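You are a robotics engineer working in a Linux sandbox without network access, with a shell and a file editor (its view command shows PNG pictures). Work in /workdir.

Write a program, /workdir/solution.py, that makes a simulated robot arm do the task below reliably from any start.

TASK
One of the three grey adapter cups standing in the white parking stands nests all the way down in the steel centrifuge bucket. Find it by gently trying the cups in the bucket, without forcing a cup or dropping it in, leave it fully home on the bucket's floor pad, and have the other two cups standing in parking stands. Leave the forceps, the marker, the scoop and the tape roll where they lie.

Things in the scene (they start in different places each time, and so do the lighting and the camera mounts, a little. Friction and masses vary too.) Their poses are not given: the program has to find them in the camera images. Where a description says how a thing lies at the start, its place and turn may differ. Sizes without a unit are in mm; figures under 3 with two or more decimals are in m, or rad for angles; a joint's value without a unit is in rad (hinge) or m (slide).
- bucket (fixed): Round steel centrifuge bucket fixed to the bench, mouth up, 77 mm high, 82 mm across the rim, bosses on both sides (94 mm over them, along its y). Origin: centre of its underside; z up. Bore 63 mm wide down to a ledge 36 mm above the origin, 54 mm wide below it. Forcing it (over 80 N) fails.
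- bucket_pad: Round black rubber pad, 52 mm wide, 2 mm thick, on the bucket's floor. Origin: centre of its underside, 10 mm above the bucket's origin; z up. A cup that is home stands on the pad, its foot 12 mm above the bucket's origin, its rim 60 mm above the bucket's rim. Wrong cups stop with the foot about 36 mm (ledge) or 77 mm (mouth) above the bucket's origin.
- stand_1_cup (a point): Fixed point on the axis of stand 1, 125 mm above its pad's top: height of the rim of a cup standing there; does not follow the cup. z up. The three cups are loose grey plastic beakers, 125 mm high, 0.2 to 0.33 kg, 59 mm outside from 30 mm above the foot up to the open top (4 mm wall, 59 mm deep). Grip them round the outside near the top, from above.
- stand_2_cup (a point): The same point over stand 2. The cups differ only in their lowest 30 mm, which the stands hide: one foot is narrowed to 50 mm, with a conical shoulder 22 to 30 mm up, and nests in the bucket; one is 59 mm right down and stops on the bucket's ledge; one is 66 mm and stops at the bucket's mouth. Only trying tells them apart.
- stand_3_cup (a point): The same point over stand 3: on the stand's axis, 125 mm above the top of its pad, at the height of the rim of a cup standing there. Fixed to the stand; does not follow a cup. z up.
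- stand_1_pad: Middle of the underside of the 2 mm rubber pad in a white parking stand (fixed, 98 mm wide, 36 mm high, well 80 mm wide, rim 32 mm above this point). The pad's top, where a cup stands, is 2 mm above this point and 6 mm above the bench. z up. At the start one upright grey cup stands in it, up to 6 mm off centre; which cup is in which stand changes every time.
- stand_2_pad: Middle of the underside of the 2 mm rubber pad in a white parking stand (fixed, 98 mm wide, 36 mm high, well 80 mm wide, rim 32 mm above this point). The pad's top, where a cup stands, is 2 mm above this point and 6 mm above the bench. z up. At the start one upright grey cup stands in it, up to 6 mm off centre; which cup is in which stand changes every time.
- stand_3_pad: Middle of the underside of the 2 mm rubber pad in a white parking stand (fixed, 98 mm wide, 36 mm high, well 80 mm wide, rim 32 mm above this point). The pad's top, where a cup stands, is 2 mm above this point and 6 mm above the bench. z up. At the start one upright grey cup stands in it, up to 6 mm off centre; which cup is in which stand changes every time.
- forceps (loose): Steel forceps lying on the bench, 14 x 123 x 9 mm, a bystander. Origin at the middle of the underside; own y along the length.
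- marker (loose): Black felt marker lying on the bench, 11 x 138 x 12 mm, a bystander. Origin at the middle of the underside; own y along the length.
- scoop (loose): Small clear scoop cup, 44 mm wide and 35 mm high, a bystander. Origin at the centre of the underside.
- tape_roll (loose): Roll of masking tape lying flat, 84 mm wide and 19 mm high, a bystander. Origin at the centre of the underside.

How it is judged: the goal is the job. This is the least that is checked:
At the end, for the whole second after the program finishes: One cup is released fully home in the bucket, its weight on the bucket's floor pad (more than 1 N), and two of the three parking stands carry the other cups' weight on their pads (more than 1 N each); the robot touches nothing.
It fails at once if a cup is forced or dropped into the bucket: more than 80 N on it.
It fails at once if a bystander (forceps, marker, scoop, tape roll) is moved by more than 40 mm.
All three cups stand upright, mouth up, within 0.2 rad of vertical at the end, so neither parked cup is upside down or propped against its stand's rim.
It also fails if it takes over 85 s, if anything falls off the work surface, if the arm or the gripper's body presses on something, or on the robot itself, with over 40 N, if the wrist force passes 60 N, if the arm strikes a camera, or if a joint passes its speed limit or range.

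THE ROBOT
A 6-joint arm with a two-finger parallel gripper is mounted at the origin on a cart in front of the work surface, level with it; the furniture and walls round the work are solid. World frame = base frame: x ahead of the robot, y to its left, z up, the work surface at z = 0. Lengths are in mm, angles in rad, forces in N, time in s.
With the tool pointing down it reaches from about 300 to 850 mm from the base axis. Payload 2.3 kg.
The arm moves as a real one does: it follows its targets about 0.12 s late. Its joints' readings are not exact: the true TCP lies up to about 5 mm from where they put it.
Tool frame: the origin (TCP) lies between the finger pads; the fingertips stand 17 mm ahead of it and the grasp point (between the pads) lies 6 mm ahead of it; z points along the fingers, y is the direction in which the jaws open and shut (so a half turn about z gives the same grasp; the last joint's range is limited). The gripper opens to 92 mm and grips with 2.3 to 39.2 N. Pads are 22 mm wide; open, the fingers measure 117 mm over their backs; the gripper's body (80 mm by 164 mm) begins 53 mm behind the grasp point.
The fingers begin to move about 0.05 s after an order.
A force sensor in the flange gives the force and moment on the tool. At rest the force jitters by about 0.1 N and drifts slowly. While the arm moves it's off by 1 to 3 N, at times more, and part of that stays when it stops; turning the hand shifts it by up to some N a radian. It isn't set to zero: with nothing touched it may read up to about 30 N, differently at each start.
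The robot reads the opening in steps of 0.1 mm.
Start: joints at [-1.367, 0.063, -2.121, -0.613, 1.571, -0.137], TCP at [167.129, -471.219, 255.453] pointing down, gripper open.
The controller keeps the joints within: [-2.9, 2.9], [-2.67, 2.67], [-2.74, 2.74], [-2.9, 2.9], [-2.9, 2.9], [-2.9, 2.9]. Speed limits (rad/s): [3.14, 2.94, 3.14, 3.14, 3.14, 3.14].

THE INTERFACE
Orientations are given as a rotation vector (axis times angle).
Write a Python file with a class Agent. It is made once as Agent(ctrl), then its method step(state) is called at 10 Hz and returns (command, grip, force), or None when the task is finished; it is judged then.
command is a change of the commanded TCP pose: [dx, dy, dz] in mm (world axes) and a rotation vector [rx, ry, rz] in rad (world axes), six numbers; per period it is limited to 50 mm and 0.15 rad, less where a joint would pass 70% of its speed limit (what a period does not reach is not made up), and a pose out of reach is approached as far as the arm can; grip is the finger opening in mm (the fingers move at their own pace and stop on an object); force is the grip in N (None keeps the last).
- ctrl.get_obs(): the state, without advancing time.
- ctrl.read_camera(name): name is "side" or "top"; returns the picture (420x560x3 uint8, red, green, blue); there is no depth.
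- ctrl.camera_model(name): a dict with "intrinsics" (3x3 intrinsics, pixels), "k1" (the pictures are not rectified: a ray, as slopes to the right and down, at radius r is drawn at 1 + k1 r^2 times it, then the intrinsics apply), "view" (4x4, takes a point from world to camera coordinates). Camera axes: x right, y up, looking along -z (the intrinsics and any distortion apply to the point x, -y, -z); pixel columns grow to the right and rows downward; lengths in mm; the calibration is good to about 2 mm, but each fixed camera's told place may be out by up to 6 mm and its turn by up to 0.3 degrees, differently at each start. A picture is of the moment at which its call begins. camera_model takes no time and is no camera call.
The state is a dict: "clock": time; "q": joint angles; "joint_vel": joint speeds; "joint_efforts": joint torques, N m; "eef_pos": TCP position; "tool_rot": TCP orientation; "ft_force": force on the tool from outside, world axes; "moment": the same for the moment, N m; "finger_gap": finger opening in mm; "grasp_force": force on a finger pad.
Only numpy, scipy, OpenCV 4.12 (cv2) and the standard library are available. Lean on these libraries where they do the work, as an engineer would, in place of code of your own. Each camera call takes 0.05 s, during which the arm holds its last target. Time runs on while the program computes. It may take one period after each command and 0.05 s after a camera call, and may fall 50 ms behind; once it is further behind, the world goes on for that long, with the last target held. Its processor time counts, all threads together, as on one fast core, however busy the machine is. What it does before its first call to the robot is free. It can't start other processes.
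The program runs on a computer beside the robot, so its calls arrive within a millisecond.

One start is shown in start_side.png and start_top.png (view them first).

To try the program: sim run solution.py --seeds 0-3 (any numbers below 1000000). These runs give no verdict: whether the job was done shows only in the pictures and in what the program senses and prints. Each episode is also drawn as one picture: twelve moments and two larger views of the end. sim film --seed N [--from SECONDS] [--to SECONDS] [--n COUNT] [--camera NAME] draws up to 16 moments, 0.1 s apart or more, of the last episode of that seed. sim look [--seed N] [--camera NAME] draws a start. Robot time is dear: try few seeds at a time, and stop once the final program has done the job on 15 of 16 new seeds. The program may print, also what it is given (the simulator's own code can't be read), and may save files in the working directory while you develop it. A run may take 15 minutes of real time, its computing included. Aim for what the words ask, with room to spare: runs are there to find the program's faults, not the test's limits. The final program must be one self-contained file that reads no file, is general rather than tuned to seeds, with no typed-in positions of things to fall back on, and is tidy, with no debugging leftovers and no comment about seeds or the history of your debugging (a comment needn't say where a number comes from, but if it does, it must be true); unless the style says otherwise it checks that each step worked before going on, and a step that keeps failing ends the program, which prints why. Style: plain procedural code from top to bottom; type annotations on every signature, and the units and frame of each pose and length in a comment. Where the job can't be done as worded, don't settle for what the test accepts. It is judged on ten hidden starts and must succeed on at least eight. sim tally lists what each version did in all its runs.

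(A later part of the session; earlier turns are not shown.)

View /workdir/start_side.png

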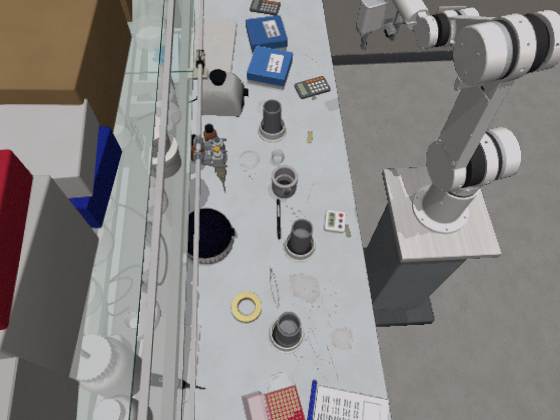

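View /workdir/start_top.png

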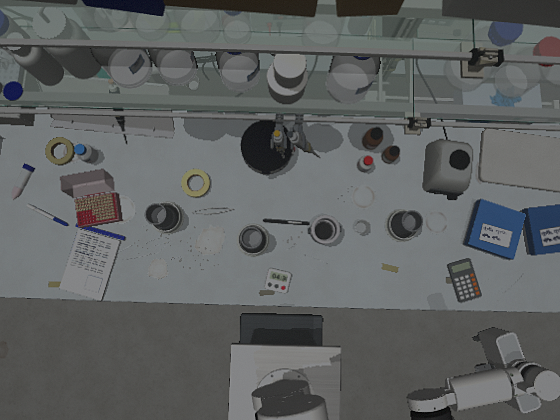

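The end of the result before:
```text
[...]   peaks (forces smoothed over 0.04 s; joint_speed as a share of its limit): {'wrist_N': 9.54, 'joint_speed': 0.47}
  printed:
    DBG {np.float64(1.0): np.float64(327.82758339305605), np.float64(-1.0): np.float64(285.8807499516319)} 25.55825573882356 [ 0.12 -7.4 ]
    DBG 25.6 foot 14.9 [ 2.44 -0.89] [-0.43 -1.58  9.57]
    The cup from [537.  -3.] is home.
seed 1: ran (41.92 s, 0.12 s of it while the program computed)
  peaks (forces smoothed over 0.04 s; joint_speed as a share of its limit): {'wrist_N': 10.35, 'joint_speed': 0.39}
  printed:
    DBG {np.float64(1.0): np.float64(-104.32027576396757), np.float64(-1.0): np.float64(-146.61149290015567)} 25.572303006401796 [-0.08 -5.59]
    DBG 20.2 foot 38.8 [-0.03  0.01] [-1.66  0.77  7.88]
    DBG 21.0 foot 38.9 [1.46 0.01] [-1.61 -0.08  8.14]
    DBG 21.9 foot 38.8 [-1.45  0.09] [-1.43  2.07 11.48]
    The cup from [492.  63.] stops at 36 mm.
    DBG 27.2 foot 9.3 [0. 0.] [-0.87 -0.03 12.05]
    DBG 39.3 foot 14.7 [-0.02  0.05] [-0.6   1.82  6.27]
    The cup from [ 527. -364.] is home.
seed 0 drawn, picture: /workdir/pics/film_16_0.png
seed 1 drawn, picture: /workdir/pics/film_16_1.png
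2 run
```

View /workdir/pics/film_16_1.png

```bash
cd /workdir; f=$(ls data/log_*|head -1); cut -c1-130 $f
```

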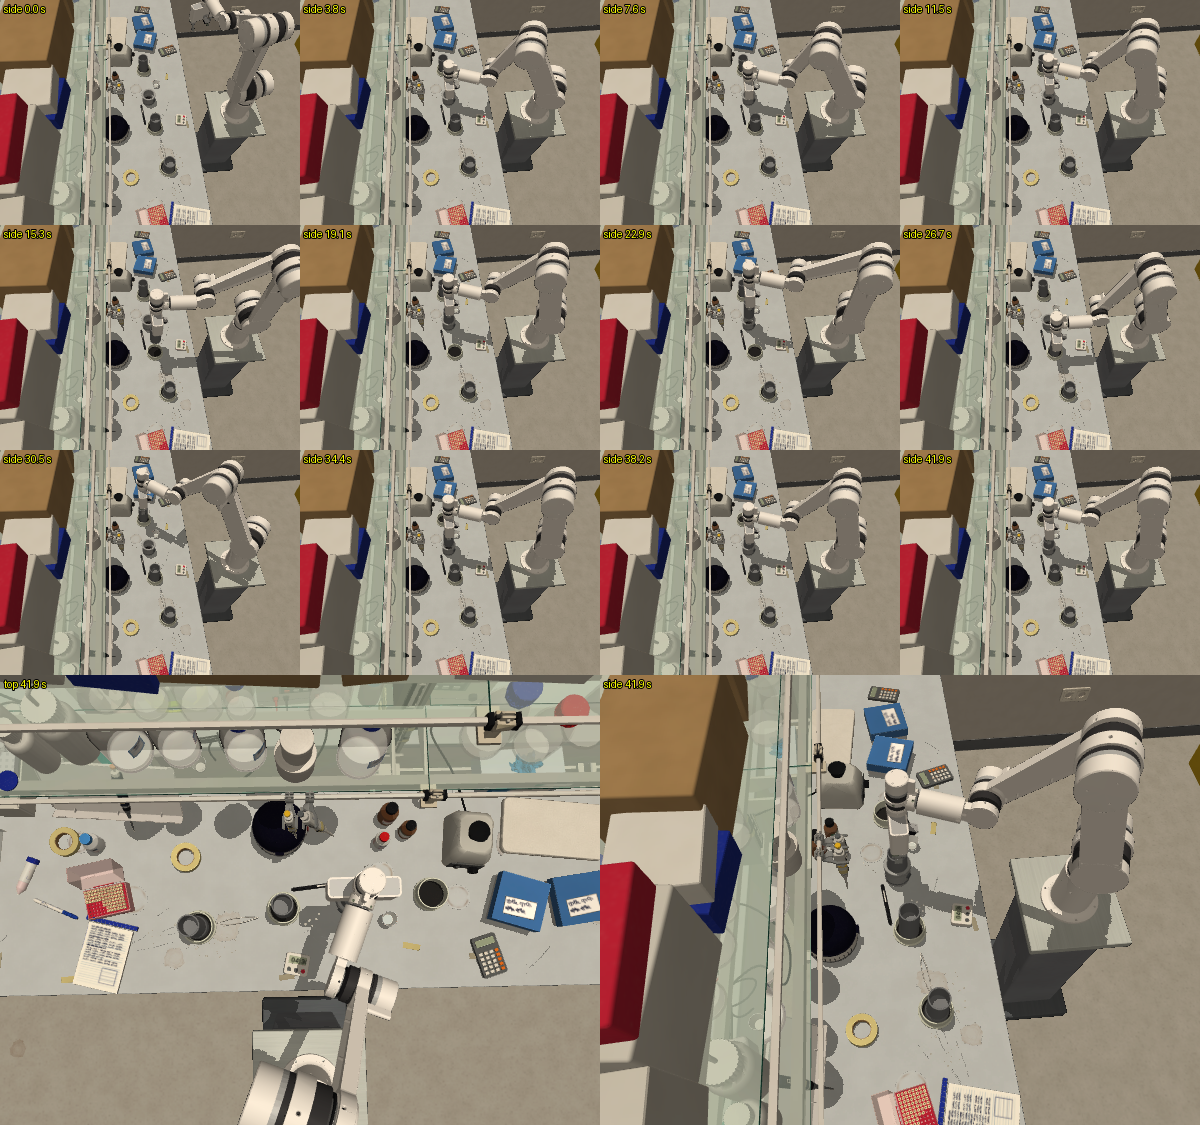

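```text
0.0 feel_bucket/move [ 167.04 -470.77  254.91] [ 0.04  0.19 -0.01] [0. 0. 0.] 91.9 [186. -20.  53.]
0.3 feel_bucket/move [ 167.04 -470.77  254.92] [ 0.29  1.46 -0.1 ] [-0.07 -0.17  0.01] 88.9 [188. -18.  49.]
0.4 feel_bucket/move [ 167.04 -470.78  255.19] [ 0.92  4.71 -0.59] [-0.19 -0.27 -0.06] 77.6 [181. -11.  48.]
0.5 feel_bucket/move [ 167.06 -469.85  255.39] [ 2.06  9.71 -1.17] [-0.04 -0.49 -0.6 ] 64.8 [164.  -7.  55.]
0.6 feel_bucket/move [ 167.71 -466.6   255.05] [ 3.21 15.61 -1.44] [-0.26 -0.62 -0.34] 51.6 [151. -13.  52.]
0.7 feel_bucket/move [ 168.98 -460.55  254.49] [ 4.44 22.31 -1.73] [-0.65 -0.27 -0.74] 38.6 [166.  -1.  48.]
0.8 feel_bucket/move [ 170.89 -451.43  253.95] [ 5.78 29.75 -2.28] [-1.11 -0.46  0.35] 25.5 [177.  -0.  63.]
0.9 feel_bucket/move [ 173.45 -438.8   253.2 ] [ 7.24 37.59 -2.89] [-0.57 -0.88 -0.82] 12.3 [142.  -7.  41.]
1.0 feel_bucket/move [ 176.68 -422.51  252.15] [ 8.79 45.64 -3.45] [-0.38 -0.56 -0.34] 2.1 [147.   9.  52.]
1.1 feel_bucket/move [ 180.65 -402.4   250.83] [10.33 53.6  -3.98] [-1.61  0.1  -0.59] 0.5 [154.  21.  57.]
1.2 feel_bucket/move [ 185.52 -378.83  249.72] [11.65 61.58 -4.96] [-0.12 -0.31 -0.85] 0.5 [138.   5.  48.]
1.3 feel_bucket/move [ 190.98 -350.98  247.8 ] [13.   68.42 -5.34] [-2.38 -0.05 -1.04] 0.5 [168.  43.  44.]
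1.4 feel_bucket/move [ 197.12 -319.61  245.63] [24.88 62.09 -5.63] [-2.27 -0.23 -1.04] 0.5 [139.  53.  44.]
1.5 feel_bucket/move [ 205.35 -287.    243.87] [42.66 54.43 -6.5 ] [-2.55  0.98 -0.16] 0.5 [201.  95.  49.]
1.6 feel_bucket/move [ 221.86 -260.23  243.18] [53.81 61.22 -8.55] [-3.1   0.15  0.83] 0.5 [159.  89.  46.]
1.7 feel_bucket/move [ 246.21 -234.38  240.47] [56.   78.59 -8.66] [-2.39  0.54 -0.62] 0.5 [122.  87.  40.]
1.8 feel_bucket/move [ 273.65 -201.95  236.78] [50.12 98.14 -7.82] [-3.06 -0.71 -1.08] 0.5 [84. 64. 55.]
1.9 feel_bucket/move [ 299.21 -160.84  233.19] [ 37.56 114.08  -7.09] [-2.03 -0.74  0.07] 0.5 [110.  45.  44.]
2.0 feel_bucket/move [ 318.87 -114.87  230.45] [ 20.99 124.68  -7.16] [-3.43 -0.79 -0.08] 0.5 [111.  58.  53.]
2.1 feel_bucket/move [330.78 -66.33 227.96] [  3.73 127.18  -7.42] [-4.52 -1.27  0.57] 0.5 [94. 69. 48.]
2.2 feel_bucket/move [334.31 -16.53 225.13] [-10.5  120.19  -7.21] [-5.16 -2.07 -0.4 ] 0.5 [69. 85. 39.]
2.3 feel_bucket/move [329.98  32.34 222.51] [-19.18 105.51  -7.07] [-4.67 -0.06  0.85] 0.5 [88. 84. 30.]
2.4 feel_bucket/move [319.82  75.6  220.02] [-22.2   88.79  -6.86] [-4.42 -0.74 -0.16] 0.5 [112.  81.  45.]
2.5 feel_bucket/move [306.93 110.75 217.56] [-9.75 81.52 -6.49] [-5.49 -1.37 -0.26] 0.5 [102. 104.  27.]
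2.6 feel_bucket/move [295.36 139.09 216.03] [ 7.33 81.25 -6.82] [-6.05 -1.72 -0.33] 0.5 [ 60. 171.  40.]
2.7 feel_bucket/move [291.88 166.06 214.69] [15.59 78.63 -7.09] [-6.39 -0.81 -1.18] 0.5 [ 40. 190.  46.]
2.8 feel_bucket/move [295.53 193.18 211.97] [15.96 71.97 -5.73] [-5.8  -1.96  0.21] 0.5 [ 51. 138.  37.]
2.9 feel_bucket/move [300.38 217.83 208.66] [14.36 63.89 -3.51] [-5.3  -1.73 -0.58] 0.5 [ 66. 121.  38.]
3.0 feel_bucket/move [304.32 238.6  206.59] [12.93 55.87 -2.28] [-6.52 -3.68  0.16] 0.5 [ 32. 114.  36.]
3.1 feel_bucket/move [307.63 255.57 205.71] [11.41 48.05 -2.01] [-5.97 -2.62 -0.69] 0.5 [ 33. 130.  39.]
3.2 feel_bucket/move [310.3  268.78 205.18] [ 9.9  40.77 -1.87] [-6.39 -3.06  0.47] 0.5 [ 39. 119.  39.]
3.3 feel_bucket/move [312.5  278.35 204.89] [ 8.33 34.44 -1.79] [-6.44 -3.33 -0.32] 0.5 [ 38. 141.  45.]
3.4 feel_bucket/move [314.38 284.78 204.97] [ 6.71 29.28 -1.95] [-6.96 -2.87 -0.36] 0.5 [ 17. 141.  29.]
3.5 feel_bucket/move [315.46 288.39 204.97] [ 5.67 25.86 -1.97] [-6.97 -2.35 -0.37] 0.5 [ 35. 148.  32.]
3.6 feel_bucket/move [315.88 289.93 204.91] [ 5.24 24.32 -4.26] [-6.91 -2.99 -0.81] 0.5 [ -3. 144.  37.]
3.7 feel_bucket/move [316.23 290.49 204.95] [  4.89  23.76 -16.57] [-6.89 -2.98 -0.97] 0.5 [ -7. 149.  25.]
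3.8 feel_bucket/move [317.95 291.72 204.24] [  3.18  22.53 -38.4 ] [-5.82 -3.24  0.61] 0.5 [-12. 130.  38.]
3.9 feel_bucket/move [319.4  292.75 195.17] [  1.73  21.5  -56.01] [-6.44 -2.11  0.4 ] 0.5 [ 33. 139.  42.]
4.0 feel_bucket/move [319.43 292.79 174.31] [  1.69  21.46 -57.69] [-6.86 -1.31  0.98] 0.5 [ 37. 138.  53.]
4.1 feel_bucket/move [318.02 291.85 146.41] [  3.1   22.4  -42.06] [-5.58 -3.63  0.02] 0.5 [ 12. 113.  43.]
4.2 feel_bucket/move [315.85 290.41 120.38] [  5.27  23.84 -18.38] [-5.54 -3.19  0.04] 0.5 [ 18. 105.  28.]
4.3 feel_bucket/settle [314.37 289.42 104.26] [ 6.76 24.83 -2.26] [-6.74 -2.25 -1.23] 0.5 [ 33. 138.  39.]
4.4 feel_bucket/settle [314.83 289.74 100.61] [ 6.29 24.51  1.39] [-7.04 -2.42 -0.92] 0.5 [ 17. 142.  39.]
4.5 feel_bucket/settle [316.55 290.88 103.88] [ 4.58 23.37 -1.88] [-6.7  -2.99 -0.23] 0.5 [ 11. 136.  34.]
4.6 feel_bucket/settle [317.42 291.45 106.11] [ 3.71 22.8  -4.11] [-7.13 -2.95 -0.43] 0.5 [ 10. 150.  42.]
4.7 feel_bucket/lower [317.41 291.45 106.08] [ 3.71 22.8  -2.2 ] [0. 0. 0.] 0.5 [  4. 148.  39.]
4.8 feel_bucket/lower [316.62 293.77 104.88] [ 4.51 20.44 -3.2 ] [ 0.4  -1.73  0.04] 0.5 [-101.  147.   36.]
4.9 feel_bucket/lower [318.85 307.86 102.93] [ 2.28  6.36 -3.45] [1.08 0.63 0.31] 0.5 [ 66. 127.  38.]
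5.0 feel_bucket/lower [321.36 314.77 100.48] [-0.23 -0.55 -3.2 ] [0.57 0.11 0.18] 0.5 [ 49. 116.  50.]
5.1 feel_bucket/lower [319.89 313.92  97.01] [ 1.24  0.3  -1.93] [ 0.06 -0.18  0.33] 0.5 [  7. 136.  31.]
5.2 feel_bucket/lower [319.25 313.46  94.92] [ 1.89  0.76 -2.04] [ 0.33 -0.6   1.2 ] 0.5 [ 10. 141.  47.]
5.3 feel_bucket/lower [319.55 313.68  93.08] [ 1.58  0.54 -2.39] [ 0.69 -0.03 -0.02] 0.5 [ 19. 122.  31.]
5.4 feel_bucket/lower [319.72 313.79  90.82] [ 1.41  0.42 -2.34] [0.33 0.1  0.32] 0.5 [ 20. 136.  33.]
5.5 feel_bucket/lower [319.92 313.84  88.58] [ 1.21  0.38 -2.3 ] [ 0.36 -0.58  0.67] 0.5 [ 15. 117.  38.]
5.6 feel_bucket/lower [319.96 313.71  86.31] [ 1.17  0.51 -2.23] [0.01 0.2  0.8 ] 0.5 [ 31. 138.  48.]
5.7 feel_bucket/lower [319.95 313.6   84.07] [ 1.18  0.62 -2.19] [ 1.01 -0.36  0.24] 0.5 [ -3. 108.  41.]
5.8 feel_bucket/lower [319.98 313.58  81.88] [ 1.15  0.64 -2.19] [0.57 0.43 0.48] 0.5 [ 40. 146.  47.]
5.9 feel_bucket/spread_to_wall/settle [319.99 313.6   79.68] [1.14 0.61 0.  ] [ 0.99 -0.41  0.61] 0.5 [  5. 116.  32.]
6.0 feel_bucket/spread_to_wall/settle [319.84 313.48  77.5 ] [1.29 0.74 2.18] [0.49 0.6  0.35] 0.5 [ 36. 123.  44.]
6.1 feel_bucket/spread_to_wall/settle [319.68 313.36  76.72] [1.45 0.85 2.96] [ 0.52  0.53 -0.11] 0.5 [ 25. 128.  44.]
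6.2 feel_bucket/spread_to_wall/set_fingers [319.79 313.44  76.88] [0. 0. 0.] [0. 0. 0.] 0.5 [ 24. 120.  48.]
6.3 feel_bucket/spread_to_wall/set_fingers [319.86 313.51  77.07] [-0.06 -0.07 -0.19] [ 0.06  0.11 -0.13] 3.3 [ 33. 125.  33.]
6.4 feel_bucket/spread_to_wall/set_fingers [319.92 313.56  77.24] [-0.13 -0.12 -0.36] [ 0.08  0.24 -0.18] 14.6 [ 24. 121.  37.]
6.5 feel_bucket/spread_to_wall/set_fingers [319.94 313.58  77.3 ] [-0.15 -0.13 -0.42] [0.08 0.1  0.03] 27.6 [ 33. 123.  37.]
6.6 feel_bucket/spread_to_wall/set_fingers [319.92 313.15  77.18] [-0.13  0.29 -0.3 ] [-0.67 -4.26  3.05] 29.4 [-746.  265.  103.]
6.7 feel_bucket/spread_to_wall/set_fingers [319.94 313.13  77.2 ] [-0.15  0.32 -0.33] [-1.38 -4.47  2.34] 29.4 [-741.  343.  111.]
6.8 feel_bucket/spread_to_wall/set_fingers [319.94 313.13  77.2 ] [-0.15  0.31 -0.33] [-0.99 -4.24  2.22] 29.4 [-741.  351.  108.]
6.9 feel_bucket/move [319.94 313.13  77.2 ] [ 0.14 -1.81  0.26] [-1.24 -4.43  2.25] 29.4 [-740.  343.  103.]
7.0 feel_bucket/move [320.01 313.12  77.31] [ 0.83 -7.67  1.78] [-0.43 -0.32 -0.4 ] 28.9 [-77. 158.  52.]
7.1 feel_bucket/move [320.69 311.8   78.21] [ 0.43 -8.47  1.47] [-0.35  0.96  0.25] 21.7 [ 69. 126.  33.]
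7.2 feel_bucket/spread_to_wall/settle [321.04 307.04  79.42] [ 0.09 -3.71  0.26] [-0.11  0.73 -0.3 ] 20.3 [ 32. 127.  42.]
7.3 feel_bucket/spread_to_wall/settle [321.05 303.85  80.35] [ 0.08 -0.53 -0.67] [ 0.1  -0.49 -0.31] 20.0 [  5. 123.  34.]
7.4 feel_bucket/spread_to_wall/settle [321.29 303.43  80.57] [-0.16 -0.1  -0.89] [-0.21 -0.22 -0.5 ] 20.0 [  8. 123.  36.]
7.5 feel_bucket/spread_to_wall/set_fingers [321.28 303.42  80.54] [0. 0. 0.] [0. 0. 0.] 20.0 [ 27. 126.  31.]
7.6 feel_bucket/spread_to_wall/set_fingers [321.2  303.37  80.33] [0.08 0.05 0.21] [0.09 0.32 0.13] 22.8 [ 23. 104.  43.]
7.7 feel_bucket/spread_to_wall/set_fingers [321.12 303.31  80.12] [0.15 0.11 0.42] [ 0.44  0.51 -0.05] 34.2 [ 17. 116.  32.]
7.8 feel_bucket/spread_to_wall/set_fingers [321.14 303.7   80.22] [ 0.14 -0.27  0.32] [-0.18  5.43 -1.74] 35.7 [945. 207.  77.]
7.9 feel_bucket/spread_to_wall/set_fingers [321.14 303.69  80.19] [ 0.14 -0.27  0.34] [-0.26  5.52 -1.01] 35.6 [934. 207.  73.]
8.0 feel_bucket/spread_to_wall/set_fingers [321.16 303.64  80.18] [ 0.12 -0.21  0.35] [-0.94  5.02 -0.66] 35.5 [913. 348.  47.]
8.1 feel_bucket/move [321.18 303.59  80.18] [ 0.02  1.55 -0.07] [-1.67  5.32 -0.76] 35.5 [918. 467.  41.]
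8.2 feel_bucket/move [321.66 302.94  80.1 ] [-0.54  3.91 -0.42] [-0.34 -0.02  0.56] 31.4 [  1. 119.  46.]
8.3 feel_bucket/set_fingers [321.86 304.35  80.  ] [-0.74  2.5  -0.32] [-0.54  0.06  0.95] 22.1 [ 20. 141.  40.]
8.4 feel_bucket/set_fingers [321.82 306.22  79.57] [-0.69  0.63  0.11] [-0.75 -0.06  0.73] 23.3 [ 19. 142.  41.]
8.5 feel_bucket/settle [321.54 306.79  79.28] [-0.42  0.07  0.4 ] [-0.44 -0.24  0.42] 25.6 [  9. 122.  42.]
8.6 feel_bucket/touch_wall [321.43 306.86  79.24] [0.7 0.  0. ] [0. 0. 0.] 26.0 [  9. 128.  40.]
8.7 feel_bucket/touch_wall [321.34 306.85  79.16] [1.49 0.01 0.08] [0.24 0.24 0.11] 26.0 [ 16. 126.  38.]
8.8 feel_bucket/touch_wall [321.33 306.88  79.04] [ 2.19 -0.02  0.2 ] [-0.1   0.6  -0.45] 26.0 [ 11. 134.  39.]
8.9 feel_bucket/touch_wall [321.94 307.3   79.27] [ 2.29 -0.43 -0.04] [-0.11  0.34 -0.02] 26.0 [  3. 136.  35.]
9.0 feel_bucket/touch_wall [322.88 307.42  79.52] [ 2.05 -0.56 -0.29] [-0.5   0.1  -0.02] 26.0 [ -6. 151.  54.]
9.1 feel_bucket/touch_wall [323.73 307.25  79.5 ] [ 1.9  -0.39 -0.27] [-0.66 -0.2  -0.35] 26.0 [ -4. 152.  51.]
9.2 feel_bucket/touch_wall [324.48 307.07  79.37] [ 1.84 -0.21 -0.13] [-0.58 -0.07 -0.01] 26.0 [  5. 151.  47.]
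9.3 feel_bucket/touch_wall [325.24 306.97  79.3 ] [ 1.79 -0.11 -0.06] [-0.38  0.42  0.08] 26.0 [ 13. 140.  36.]
9.4 feel_bucket/touch_wall [325.98 306.94  79.29] [ 1.75 -0.08 -0.05] [-0.28  0.37 -0.31] 26.0 [  9. 142.  50.]
9.5 feel_bucket/touch_wall [326.7  306.93  79.29] [ 1.73 -0.06 -0.05] [-0.23  0.2  -0.59] 26.0 [  7. 125.  38.]
9.6 feel_bucket/touch_wall [327.4  306.92  79.29] [ 1.72 -0.06 -0.05] [-0.2   0.16 -0.23] 26.0 [  3. 140.  42.]
9.7 feel_bucket/touch_wall [328.1  306.91  79.28] [ 1.72 -0.05 -0.05] [-0.58 -0.15 -0.44] 26.0 [ -9. 140.  44.]
9.8 feel_bucket/touch_wall [328.8  306.91  79.28] [ 1.72 -0.05 -0.04] [-0.14  0.03 -0.2 ] 26.0 [  3. 134.  34.]
9.9 feel_bucket/touch_wall [329.5  306.91  79.28] [ 1.72 -0.05 -0.04] [-0.33  0.04  0.37] 26.0 [  1. 149.  39.]
10.0 feel_bucket/touch_wall [330.21 306.91  79.28] [ 1.72 -0.05 -0.04] [-1.01 -0.2   0.11] 26.0 [ -7. 159.  45.]
10.1 feel_bucket/touch_wall [330.9  306.91  79.28] [ 1.72 -0.05 -0.04] [-0.03  0.38  0.16] 26.0 [ 17. 142.  40.]
10.2 feel_bucket/touch_wall [331.6  306.91  79.28] [ 1.72 -0.05 -0.04] [-0.42  0.22 -0.11] 26.0 [  1. 139.  41.]
10.3 feel_bucket/touch_wall [332.3  306.91  79.28] [ 1.72 -0.05 -0.04] [-0.24 -0.08 -0.02] 26.0 [ -4. 136.  37.]
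10.4 feel_bucket/touch_wall [333.   306.91  79.28] [ 1.72 -0.05 -0.04] [-0.39  0.41  0.24] 26.0 [ 12. 145.  42.]
10.5 feel_bucket/touch_wall [333.7  306.92  79.28] [ 1.73 -0.05 -0.04] [-0.56  0.84 -0.24] 26.0 [ 24. 184.  37.]
10.6 feel_bucket/move [334.02 307.05  79.13] [-2.67 -0.19  0.2 ] [-3.69  1.15  1.59] 26.0 [ 80. 753. -19.]
10.7 feel_bucket/move [334.11 307.09  79.07] [-14.01  -0.24   0.52] [-4.99  0.62  3.24] 26.0 [  38. 1012.   11.]
10.8 feel_bucket/move [332.11 307.04  79.39] [-16.09  -0.18   0.29] [0.58 0.13 0.09] 26.0 [20. 75. 37.]
10.9 feel_bucket/touch_wall [322.62 306.49  79.14] [-7.3   0.37  0.54] [ 0.84  0.58 -0.78] 26.0 [ 25. 125.  43.]
11.0 feel_bucket/touch_wall [315.43 305.75  78.78] [-0.81  1.11  0.9 ] [ 0.31  0.23 -0.68] 26.0 [ -1. 144.  40.]
11.1 feel_bucket/touch_wall [314.64 306.48  79.5 ] [-0.72  0.37  0.18] [-0.26  0.02 -0.87] 26.0 [  1. 139.  33.]
11.2 feel_bucket/touch_wall [314.7  306.92  79.86] [-1.48 -0.06 -0.17] [-0.38  0.43 -1.45] 26.0 [ -0. 130.  35.]
11.3 feel_bucket/touch_wall [314.42 307.16  80.  ] [-1.9  -0.3  -0.32] [-0.34 -0.02 -1.03] 26.0 [  1. 131.  39.]
11.4 feel_bucket/touch_wall [313.36 306.96  79.7 ] [-1.54 -0.11 -0.02] [-0.07  0.02 -0.89] 26.0 [  3. 138.  38.]
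11.5 feel_bucket/touch_wall [312.37 306.84  79.58] [-1.25  0.01  0.1 ] [ 0.19  0.56 -0.73] 26.0 [  8. 124.  40.]
11.6 feel_bucket/touch_wall [311.66 306.88  79.68] [-1.24 -0.03  0.  ] [ 0.12  0.73 -0.51] 26.0 [ 31. 128.  38.]
11.7 feel_bucket/touch_wall [310.96 306.93  79.74] [-1.24 -0.08 -0.06] [ 0.61  0.59 -0.4 ] 26.0 [14. 97. 35.]
11.8 feel_bucket/touch_wall [310.23 306.92  79.74] [-1.21 -0.07 -0.06] [ 0.85  0.48 -0.71] 26.0 [ 29. 106.  34.]
11.9 feel_bucket/touch_wall [309.5  306.91  79.72] [-1.18 -0.06 -0.04] [ 1.35  0.57 -0.44] 26.0 [21. 85. 28.]
12.0 feel_bucket/touch_wall [308.79 306.91  79.72] [-1.17 -0.05 -0.04] [ 1.02  0.23 -0.94] 26.0 [-3. 98. 24.]
12.1 feel_bucket/move [308.46 307.01  79.94] [ 2.02 -0.15 -0.26] [ 4.96  0.98 -2.64] 26.0 [ 135. -624.   96.]
12.2 feel_bucket/move [308.37 307.02  80.03] [10.01 -0.17 -0.35] [ 6.4   1.84 -4.44] 26.0 [ 302. -994.  131.]
12.3 feel_bucket/move [309.33 306.95  79.84] [11.91 -0.1  -0.15] [ 0.02  1.01 -0.66] 26.0 [ 32. 155.  38.]
12.4 feel_bucket/rise/move [315.52 307.19  80.04] [ 5.72 -0.34  1.93] [-1.03  0.91 -0.9 ] 26.0 [  5. 151.  42.]
12.5 feel_bucket/rise/move [320.7  307.71  80.61] [ 0.54 -0.86 13.3 ] [ 0.81  0.98 -0.46] 26.0 [31. 82. 43.]
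12.6 feel_bucket/rise/move [320.09 306.48  81.1 ] [ 1.15  0.37 34.75] [ 0.05  0.84 -0.75] 26.0 [ 25. 118.  42.]
12.7 feel_bucket/rise/move [318.34 305.22  89.42] [ 2.9   1.63 52.41] [-0.17  0.51 -2.06] 26.0 [ 18. 121.  37.]
12.8 feel_bucket/rise/move [318.39 305.26 109.48] [ 2.85  1.6  54.3 ] [-0.38  0.1  -1.41] 26.0 [ 16. 112.  26.]
12.9 feel_bucket/rise/move [320.07 306.44 137.13] [ 1.17  0.42 38.58] [-0.11 -0.25 -0.95] 26.0 [ -8. 139.  38.]
13.0 feel_bucket/rise/move [321.83 307.67 162.86] [-0.59 -0.82 15.14] [ 0.73 -0.64 -0.68] 26.0 [-14. 133.  32.]
13.1 pick/move [322.7  308.28 178.22] [-0.99 -2.12 -0.22] [-0.4   0.95  0.37] 26.0 [ 11. 147.  43.]
13.2 pick/move [322.12 307.82 181.04] [ 2.57 -5.99 -3.04] [ 0.13  0.49 -0.05] 28.8 [ 11. 119.  29.]
13.3 pick/move [321.74 306.02 178.02] [  9.97 -14.41  -0.02] [-0.48  0.38 -0.03] 40.1 [ 30. 161.  43.]
13.4 pick/move [324.64 301.49 176.49] [ 18.83 -26.99   1.51] [-0.78  2.23  0.08] 53.1 [ 84. 172.  51.]
13.5 pick/move [331.29 291.31 176.03] [ 28.6  -40.73   1.97] [-0.97  2.39 -0.07] 66.1 [ 83. 161.  49.]
13.6 pick/move [342.5  274.73 176.14] [ 37.84 -53.92   1.86] [-0.96  1.52 -1.43] 79.3 [ 52. 172.  41.]
13.7 pick/move [358.33 251.68 176.23] [ 45.38 -64.88   1.77] [-0.68  2.13 -0.82] 89.7 [ 64. 144.  48.]
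13.8 pick/move [377.64 222.59 176.13] [ 50.98 -72.05   1.87] [-1.21  0.27 -0.84] 91.6 [ 47. 175.  40.]
13.9 pick/move [400.37 189.4  176.48] [ 53.16 -75.12   1.52] [-1.35 -0.18 -0.77] 91.7 [ 19. 156.  50.]
14.0 pick/move [425.03 153.81 176.65] [ 51.86 -73.55   1.35] [-0.98  0.97 -0.22] 91.9 [ 29. 140.  45.]
14.1 pick/move [449.77 117.84 176.57] [ 47.57 -67.34   1.43] [0.3  0.72 0.13] 91.9 [ 26. 130.  33.]
14.2 pick/move [473.09  83.72 176.34] [ 40.67 -57.12   1.66] [ 0.16  0.41 -0.21] 91.9 [  8. 135.  45.]
14.3 pick/move [493.7   53.51 176.11] [ 31.81 -44.03   1.89] [-0.13  0.56  0.32] 91.9 [ -4. 112.  43.]
14.4 pick/move [510.47  28.9  175.91] [ 22.07 -29.65   2.09] [ 0.38  0.63 -0.32] 91.9 [ -2. 112.  44.]
14.5 pick/move [522.68  10.95 175.76] [ 12.84 -16.02   2.24] [ 0.18  0.88 -0.04] 91.9 [-11. 110.  38.]
14.6 pick/move [530.24   0.14 175.93] [ 5.75 -5.91  2.07] [ 0.17  0.14 -0.48] 91.9 [  2. 106.  36.]
14.7 pick/settle [533.85  -4.34 176.77] [ 2.14 -1.43  1.23] [-0.25  0.69 -0.37] 91.9 [ 15. 134.  45.]
14.8 pick/settle [534.77  -5.13 177.43] [ 1.22 -0.64  0.57] [-0.17  0.82 -0.47] 91.9 [ 12. 136.  48.]
14.9 pick/move [534.81  -5.12 177.46] [ 0.07 -0.04 -3.44] [0. 0. 0.] 91.9 [ 23. 141.  46.]
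15.0 pick/move [534.98  -5.13 177.43] [  0.21  -0.19 -18.85] [-0.6   0.16  0.02] 91.9 [ 35. 148.  42.]
15.1 pick/move [537.29  -5.44 176.11] [ -1.67  -0.12 -39.24] [-0.65  0.3   1.52] 91.9 [ 31. 144.  49.]
15.2 pick/move [539.05  -5.84 164.51] [ -3.12   0.11 -43.07] [ 0.2  -0.06  1.04] 91.9 [ 17. 135.  42.]
15.3 pick/move [537.91  -5.91 142.58] [ -1.91   0.14 -24.58] [-0.54  0.12  0.31] 91.9 [ 36. 134.  37.]
15.4 pick/set_fingers [535.56  -5.8  122.69] [ 0.43  0.03 -4.69] [-0.6  -0.26  0.52] 91.9 [ 25. 145.  44.]
15.5 pick/set_fingers [535.12  -5.86 115.6 ] [0.87 0.09 2.4 ] [-0.87 -0.53  0.14] 88.9 [  7. 146.  36.]
15.6 pick/set_fingers [536.71  -6.14 118.11] [-0.71  0.37 -0.11] [ 1.14 -0.15  0.88] 77.6 [ 22. 102.  37.]
15.7 pick/set_fingers [537.59  -6.31 120.49] [-1.6   0.54 -2.49] [0.81 0.61 0.41] 64.8 [ 33. 111.  41.]
15.8 pick/set_fingers [537.73  -6.2  120.76] [-1.74  0.43 -2.76] [0.25 1.08 0.59] 58.8 [191. 129.  40.]
15.9 pick/set_fingers [537.85  -6.19 120.71] [-1.86  0.42 -2.71] [-0.04  1.88  3.77] 58.8 [313. 187.  44.]
16.0 pick/set_fingers [538.05  -6.19 120.69] [-2.06  0.42 -2.69] [-0.91  2.55  8.4 ] 58.4 [411. 385.  39.]
16.1 pick/rise/move [538.08  -6.19 120.68] [-2.09  0.42 -0.36] [-0.9   2.55  8.38] 58.4 [412. 407.  39.]
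16.2 pick/rise/move [538.05  -6.19 120.7 ] [-2.06  0.42 12.31] [-0.83  2.37  6.5 ] 58.4 [387. 363.  26.]
16.3 pick/rise/move [536.28  -6.16 120.98] [-0.29  0.38 36.93] [ 0.42  0.51 -3.37] 58.4 [ 72. -36.  35.]
16.4 pick/rise/move [533.25  -5.91 128.42] [ 2.74  0.14 62.08] [-0.9  -0.62 -5.04] 58.4 [ 12. 182.  42.]
16.5 pick/rise/move [533.31  -5.94 150.86] [ 2.68  0.17 72.24] [-0.63  0.15 -4.  ] 58.4 [-12. 120.  30.]
16.6 pick/rise/move [534.94  -6.17 184.18] [ 1.06  0.4  63.81] [-0.58 -0.8  -3.91] 58.4 [-17. 119.  49.]
16.7 pick/rise/move [536.66  -6.41 219.58] [-0.67  0.64 41.09] [-0.18  0.91 -3.14] 58.4 [  7. 118.  40.]
16.8 pick/rise/move [537.84  -6.57 247.78] [-1.85  0.8  15.22] [ 0.25  0.11 -1.5 ] 58.4 [  5. 128.  40.]
16.9 seat/move [538.18  -6.62 262.88] [-2.67  1.54  0.12] [ 0.35 -0.29 -2.35] 58.4 [ -5. 119.  46.]
17.0 seat/move [537.28  -6.5  264.99] [-4.73  5.75 -1.99] [ 0.11 -0.19 -2.47] 58.4 [  6. 110.  40.]
17.1 seat/move [535.92  -6.   262.76] [-10.4   15.47   0.24] [ 0.43 -0.26 -2.14] 58.4 [-33. 102.  26.]
17.2 seat/move [532.92  -1.84 261.06] [-19.16  28.43   1.94] [ 0.71 -1.18 -3.1 ] 58.4 [-80.  41.  42.]
17.3 seat/move [525.72   8.54 260.74] [-28.38  41.96   2.26] [ 0.28 -1.26 -3.15] 58.4 [-93.  65.  33.]
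17.4 seat/move [514.39  25.67 261.98] [-37.5   54.59   1.02] [ 0.23 -0.88 -3.81] 58.4 [-76.  47.  32.]
17.5 seat/move [498.43  49.13 262.6 ] [-44.91  65.15   0.4 ] [ 0.68  0.18 -4.1 ] 58.4 [-71.  61.  44.]
17.6 seat/move [478.4   78.26 262.68] [-49.79  72.28   0.32] [ 0.89 -0.38 -3.18] 58.4 [-73.  68.  32.]
17.7 seat/move [455.5  111.63 262.94] [-51.79  75.17   0.06] [-1.    0.35 -3.11] 58.4 [-23.  93.  34.]
17.8 seat/move [431.31 147.41 263.7 ] [-50.96  73.41  -0.7 ] [ 0.34 -0.64 -2.64] 58.4 [ 17. 100.  38.]
17.9 seat/move [406.53 183.28 263.99] [-46.64  67.3   -0.99] [ 0.45  1.03 -2.63] 58.4 [ 34. 130.  39.]
18.0 seat/move [383.11 217.12 264.12] [-39.64  57.38  -1.12] [-0.75  0.31 -3.24] 58.4 [ 50. 130.  36.]
18.1 seat/move [362.43 246.95 264.08] [-30.71  44.66  -1.08] [ 0.26  0.6  -3.38] 58.4 [ 77. 146.  25.]
18.2 seat/move [344.97 270.89 263.47] [-20.28  30.95  -0.47] [-0.93 -1.02 -2.95] 58.4 [ 70. 190.  35.]
18.3 seat/move [332.13 288.24 262.76] [-10.41  17.92   0.24] [-0.44 -0.37 -2.79] 58.4 [ 54. 180.  34.]
18.4 seat/move [324.54 299.18 262.57] [-3.3   7.68  0.43] [-0.9   0.17 -2.43] 58.4 [ 76. 192.  37.]
18.5 seat/move [321.79 304.23 262.8 ] [-0.55  2.63 -2.21] [-0.12 -0.22 -2.44] 58.4 [ 49. 143.  24.]
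18.6 seat/move [321.78 305.52 262.94] [ -0.54   1.33 -14.21] [-0.39 -0.33 -2.74] 58.4 [ -9. 140.  39.]
18.7 seat/move [323.47 306.67 262.38] [ -2.23   0.18 -33.38] [-0.59 -0.36 -1.74] 58.4 [ 10. 147.  47.]
18.8 seat/move [324.53 307.41 253.43] [ -3.29  -0.56 -44.16] [-0.26  0.9  -1.39] 58.4 [ 10. 126.  44.]
18.9 seat/move [323.99 307.03 234.44] [ -2.75  -0.18 -37.03] [ 0.38  0.34 -1.76] 58.4 [ 19. 119.  35.]
19.0 seat/move [322.38 305.91 212.65] [ -1.14   0.94 -17.65] [ 0.23 -0.87 -3.48] 58.4 [ -1. 116.  40.]
19.1 seat/settle [320.93 304.91 197.26] [ 0.31  1.95 -2.26] [-0.44  0.44 -2.9 ] 58.4 [ 32. 121.  35.]
19.2 seat/settle [321.14 305.05 193.07] [0.1  1.8  1.93] [-0.35  0.65 -3.01] 58.4 [ 25. 123.  39.]
19.3 seat/settle [322.27 305.84 195.29] [-1.02  1.02 -0.29] [-0.6  -0.25 -3.27] 58.4 [  8. 129.  54.]
19.4 seat/settle [322.61 306.08 196.73] [-1.37  0.78 -1.73] [-0.39 -0.36 -3.11] 58.4 [  4. 136.  36.]
19.5 seat/lower [322.56 306.18 196.84] [-1.32  0.67 -2.2 ] [0. 0. 0.] 58.4 [  7. 114.  39.]
19.6 seat/lower [322.6  306.6  196.89] [-1.36  0.25 -3.89] [0.36 0.13 0.13] 58.4 [-11. 116.  42.]
19.7 seat/lower [322.33 307.52 195.72] [-1.08 -0.67 -3.42] [-0.08  0.07  1.  ] 58.4 [ 31. 111.  40.]
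19.8 seat/lower [321.16 307.16 192.51] [ 0.08 -0.3  -0.91] [-0.19 -0.44  0.64] 58.4 [ -1. 135.  44.]
19.9 seat/lower [320.69 306.85 190.72] [0.55 0.   0.18] [ 0.3  -0.01  0.57] 58.4 [ 12. 117.  34.]
20.0 seat/lower [320.93 307.02 190.46] [ 0.32 -0.17 -0.26] [0.17 0.47 0.64] 58.4 [ 28. 110.  36.]
20.1 seat/lower [321.03 307.09 190.06] [ 0.21 -0.23 -0.56] [-0.02  0.61  1.02] 58.4 [ 37. 120.  45.]
20.2 seat/lower [320.92 307.01 189.22] [ 0.33 -0.16 -0.42] [-0.05  0.19  0.89] 58.4 [ 25. 110.  43.]
20.3 seat/lower [320.83 306.95 188.35] [ 0.41 -0.1  -0.25] [ 0.35 -0.    0.87] 58.4 [ 13. 114.  43.]
20.4 seat/lower [320.83 306.95 187.61] [ 0.41 -0.09 -0.21] [ 0.37 -0.23  0.73] 58.4 [  6. 102.  31.]
20.5 seat/lower [320.83 306.95 186.92] [ 0.41 -0.1  -0.22] [ 0.5  -0.2   0.61] 58.4 [16. 92. 38.]
20.6 seat/lower [320.83 306.95 186.21] [ 0.42 -0.09 -0.21] [0.87 0.11 0.42] 58.4 [-1. 97. 33.]
20.7 seat/lower [320.82 306.94 185.5 ] [ 0.42 -0.09 -0.2 ] [0.77 0.19 0.52] 58.4 [19. 96. 30.]
20.8 seat/lower [320.82 306.94 184.8 ] [ 0.42 -0.09 -0.2 ] [0.35 0.14 0.94] 58.4 [ 18. 116.  46.]
20.9 seat/lower [320.82 306.94 184.1 ] [ 0.43 -0.09 -1.7 ] [-0.23  0.24  0.44] 58.4 [  9. 121.  38.]
21.0 seat/lower [320.92 307.01 183.38] [ 0.32 -0.16 -3.18] [-0.07  0.4   1.04] 58.4 [ 24. 117.  46.]
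21.1 seat/lower [321.01 307.08 181.71] [ 0.23 -0.23 -3.71] [0.08 0.36 0.74] 58.4 [ 17. 122.  48.]
21.2 seat/lower [320.77 306.91 179.  ] [ 0.47 -0.06 -3.2 ] [0.73 0.05 1.55] 58.4 [ 45. 123.  39.]
21.3 seat/lower [320.68 306.85 176.54] [ 0.56  0.01 -2.94] [-0.49  1.11  0.41] 58.4 [ 43. 135.  51.]
21.4 seat/lower [320.76 306.9  174.48] [ 0.48 -0.05 -3.08] [0.39 0.72 1.17] 58.4 [32. 94. 41.]
21.5 seat/lower [320.82 306.94 172.43] [ 0.42 -0.09 -3.23] [0.13 0.46 0.51] 58.4 [ 24. 104.  33.]
21.6 seat/lower [320.82 306.94 170.27] [ 0.42 -0.09 -3.27] [0.21 0.27 0.3 ] 58.4 [ 12. 109.  28.]
21.7 seat/lower [320.81 306.94 168.07] [ 0.43 -0.09 -3.27] [0.37 0.16 0.5 ] 58.4 [ 10. 118.  38.]
21.8 seat/lower [320.86 306.96 165.91] [ 0.39 -0.1  -3.31] [1.43 0.67 1.37] 58.4 [ 15. -51.  32.]
21.9 seat/lower [321.23 307.16 164.14] [ 0.07 -0.32 -1.61] [ 1.92 -0.42  3.35] 58.4 [-112. -343.   51.]
22.0 seat/lower [321.56 307.18 162.44] [ 0.02 -0.38  0.05] [ 3.77 -0.67  4.07] 58.4 [-201. -753.   34.]
22.1 seat/lower [321.7  307.18 161.89] [ 0.21 -0.5   0.57] [ 4.21 -1.47  5.09] 58.4 [-366. -854.   40.]
22.2 seat/lower [321.69 307.18 161.89] [ 0.53 -0.6   0.54] [ 3.99 -1.34  4.71] 58.4 [-357. -817.   41.]
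22.3 seat/lower [321.77 307.12 161.88] [ 0.71 -0.59  0.51] [ 3.63 -0.63  4.16] 58.4 [-236. -770.   33.]
22.4 seat/lower [321.9  307.01 161.78] [ 0.87 -0.47  0.6 ] [3.97 0.18 5.54] 58.4 [  -0. -804.   -8.]
22.5 seat/lower [321.98 306.82 161.5 ] [ 1.07 -0.21  0.85] [3.71 0.89 4.95] 58.4 [  96. -772.   20.]
22.6 seat/lower [321.92 306.55 160.85] [ 1.35  0.06 -0.7 ] [3.36 0.06 1.5 ] 58.4 [  -5. -764.   24.]
22.7 seat/lower [321.9  306.35 160.15] [ 1.68  0.26 -2.2 ] [ 4.04 -0.02  1.23] 58.4 [  25. -845.   21.]
22.8 seat/lower [322.6  306.67 158.99] [ 1.13 -0.02 -3.24] [2.72 0.73 1.14] 58.4 [ -43. -464.   48.]
22.9 seat/lower [322.92 306.78 156.55] [ 0.84 -0.12 -3.01] [1.79 0.13 1.51] 58.4 [ -11. -336.   46.]
23.0 seat/lower [322.92 306.66 153.99] [ 0.88 -0.02 -1.99] [ 1.75 -0.39  1.72] 58.4 [ -40. -360.   39.]
23.1 seat/lower [322.99 306.64 151.94] [ 0.85 -0.01 -0.64] [ 1.81 -0.45  1.26] 58.4 [ -31. -330.   33.]
23.2 seat/lower [323.03 306.63 150.44] [0.81 0.01 0.16] [1.29 0.39 1.07] 58.4 [  -6. -284.   37.]
23.3 seat/lower [323.14 306.67 149.74] [ 0.7  -0.03  0.16] [1.22 0.29 0.98] 58.4 [ -25. -207.   50.]
23.4 seat/lower [323.25 306.75 149.37] [ 0.59 -0.11 -0.17] [0.71 0.3  0.95] 58.4 [ -12. -112.   49.]
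23.5 seat/lower [323.28 306.78 148.77] [ 0.56 -0.14 -0.27] [0.58 0.55 1.06] 58.4 [-13. -86.  39.]
23.6 seat/lower [323.29 306.78 148.01] [ 0.55 -0.14 -0.21] [ 0.7  -0.33  0.54] 58.4 [-30. -84.  43.]
23.7 seat/lower [323.3  306.79 147.27] [ 0.54 -0.15 -0.17] [ 0.47 -0.33  1.11] 58.4 [-25. -85.  37.]
23.8 seat/lower [323.31 306.8  146.56] [ 0.53 -0.16 -0.16] [ 0.77 -0.4   0.7 ] 58.4 [-21. -73.  35.]
23.9 seat/lower [323.33 306.77 145.86] [ 0.51 -0.13 -0.16] [ 0.7  -0.27  0.56] 58.4 [-15. -47.  30.]
24.0 seat/lower [323.34 306.76 145.16] [ 0.5  -0.12 -0.16] [0.58 0.1  0.11] 58.4 [-13. -59.  37.]
24.1 seat/lower [323.39 306.76 144.51] [ 0.45 -0.12 -0.21] [ 1.05 -0.05  1.12] 58.4 [-66. -47.  32.]
24.2 seat/lower [323.37 306.73 143.78] [ 0.47 -0.09 -0.18] [ 1.39 -0.25  0.89] 58.4 [-72. -75.  40.]
24.3 seat/lower [323.38 306.68 143.04] [ 0.46 -0.04 -1.64] [ 0.95 -0.52  0.8 ] 58.4 [-74. -56.  34.]
24.4 seat/lower [323.52 306.72 142.32] [ 0.32 -0.08 -3.12] [ 0.76 -0.71  1.33] 58.4 [-77. -18.  36.]
24.5 seat/lower [323.61 306.79 140.64] [ 0.23 -0.15 -3.64] [ 0.07 -0.08  1.16] 58.4 [-19.  31.  42.]
24.6 seat/lower [323.41 306.64 137.98] [ 0.43 -0.   -3.18] [0.9  0.57 1.04] 58.4 [-34. -55.  32.]
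24.7 seat/lower [323.36 306.6  135.58] [ 0.48  0.04 -2.98] [-0.27 -0.05  0.8 ] 58.4 [-40. -41.  49.]
24.8 seat/lower [323.41 306.64 133.49] [ 0.43 -0.   -3.09] [0.18 0.12 0.71] 58.4 [-54. -34.  40.]
24.9 seat/lower [323.44 306.66 131.41] [ 0.4  -0.03 -3.21] [ 0.3  -0.12  0.83] 58.4 [-50. -21.  39.]
25.0 seat/lower [323.45 306.67 129.25] [ 0.39 -0.03 -1.75] [ 0.85 -0.43  0.83] 58.4 [-69. -42.  35.]
25.1 seat/lower [323.55 306.65 127.27] [ 0.31 -0.02 -0.47] [ 1.71 -0.39  1.8 ] 58.4 [ -52. -271.   31.]
25.2 seat/lower [324.26 306.84 126.91] [-0.39 -0.34 -0.  ] [-0.09 -2.64 10.29] 58.4 [-911.  140.   35.]
25.3 seat/lower [324.57 306.91 126.9 ] [-0.79 -0.7   0.15] [-1.06 -3.76 11.96] 58.4 [-1280.   349.    21.]
25.4 seat/lower [324.59 306.85 126.91] [-0.86 -0.81  0.31] [-0.95 -2.91 12.4 ] 58.4 [-1058.   375.    19.]
25.5 seat/lower [324.59 306.77 126.91] [-0.91 -0.81  0.47] [-1.16 -1.94 12.62] 58.4 [-815.  387.   21.]
25.6 release/set_fingers [324.45 306.68 126.94] [-0.77 -0.72  0.44] [-0.43 -1.58  9.57] 58.4 [-579.  272.   22.]
25.7 release/set_fingers [324.01 306.73 126.82] [-0.33 -0.77  0.56] [-0.35  0.64  4.36] 61.4 [ 43. 130.  49.]
25.8 release/set_fingers [323.44 306.36 126.27] [ 0.24 -0.4   1.11] [-0.3   0.13  4.16] 72.7 [ 28. 131.  44.]
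25.9 release/set_fingers [323.26 306.23 126.07] [ 0.42 -0.27  1.32] [0.03 0.34 3.98] 85.5 [ 32. 131.  32.]
26.0 release/rise/move [323.2  306.19 126.04] [ 0.48 -0.23  4.27] [0.09 0.19 4.3 ] 91.0 [ 34. 130.  37.]
26.1 release/rise/move [322.93 305.93 126.06] [ 0.75  0.03 17.39] [ 0.24 -0.11  4.16] 91.7 [ 27. 109.  52.]
26.2 release/rise/move [321.42 304.76 127.53] [ 2.26  1.2  34.4 ] [-0.34  0.19  1.94] 91.9 [  9. 127.  34.]
26.3 release/rise/move [320.57 304.12 137.26] [ 3.11  1.84 37.81] [-0.39 -0.41  2.43] 91.9 [ 15. 140.  36.]
26.4 release/rise/move [321.95 305.08 156.09] [ 1.73  0.88 21.91] [ 0.43 -0.78  3.4 ] 91.9 [  1. 138.  41.]
26.5 settle [323.96 306.48 173.65] [-0.28 -0.52  4.35] [0.26 0.85 3.88] 91.9 [ 29. 117.  33.]
26.6 settle [324.38 306.76 179.8 ] [-0.7 -0.8 -1.8] [-0.18 -0.26  3.13] 91.9 [-18. 140.  42.]
26.7 settle [323.18 305.93 177.14] [0.5  0.03 0.86] [ 0.13 -0.01  3.26] 91.9 [  8. 131.  41.]
26.8 settle [322.6  305.53 174.9 ] [1.08 0.43 3.1 ] [ 0.45 -0.33  3.84] 91.9 [  9. 113.  24.]
26.9  [322.54 305.49 174.68] [0. 0. 0.] [0. 0. 0.] 91.9 [  5. 122.  28.]
```

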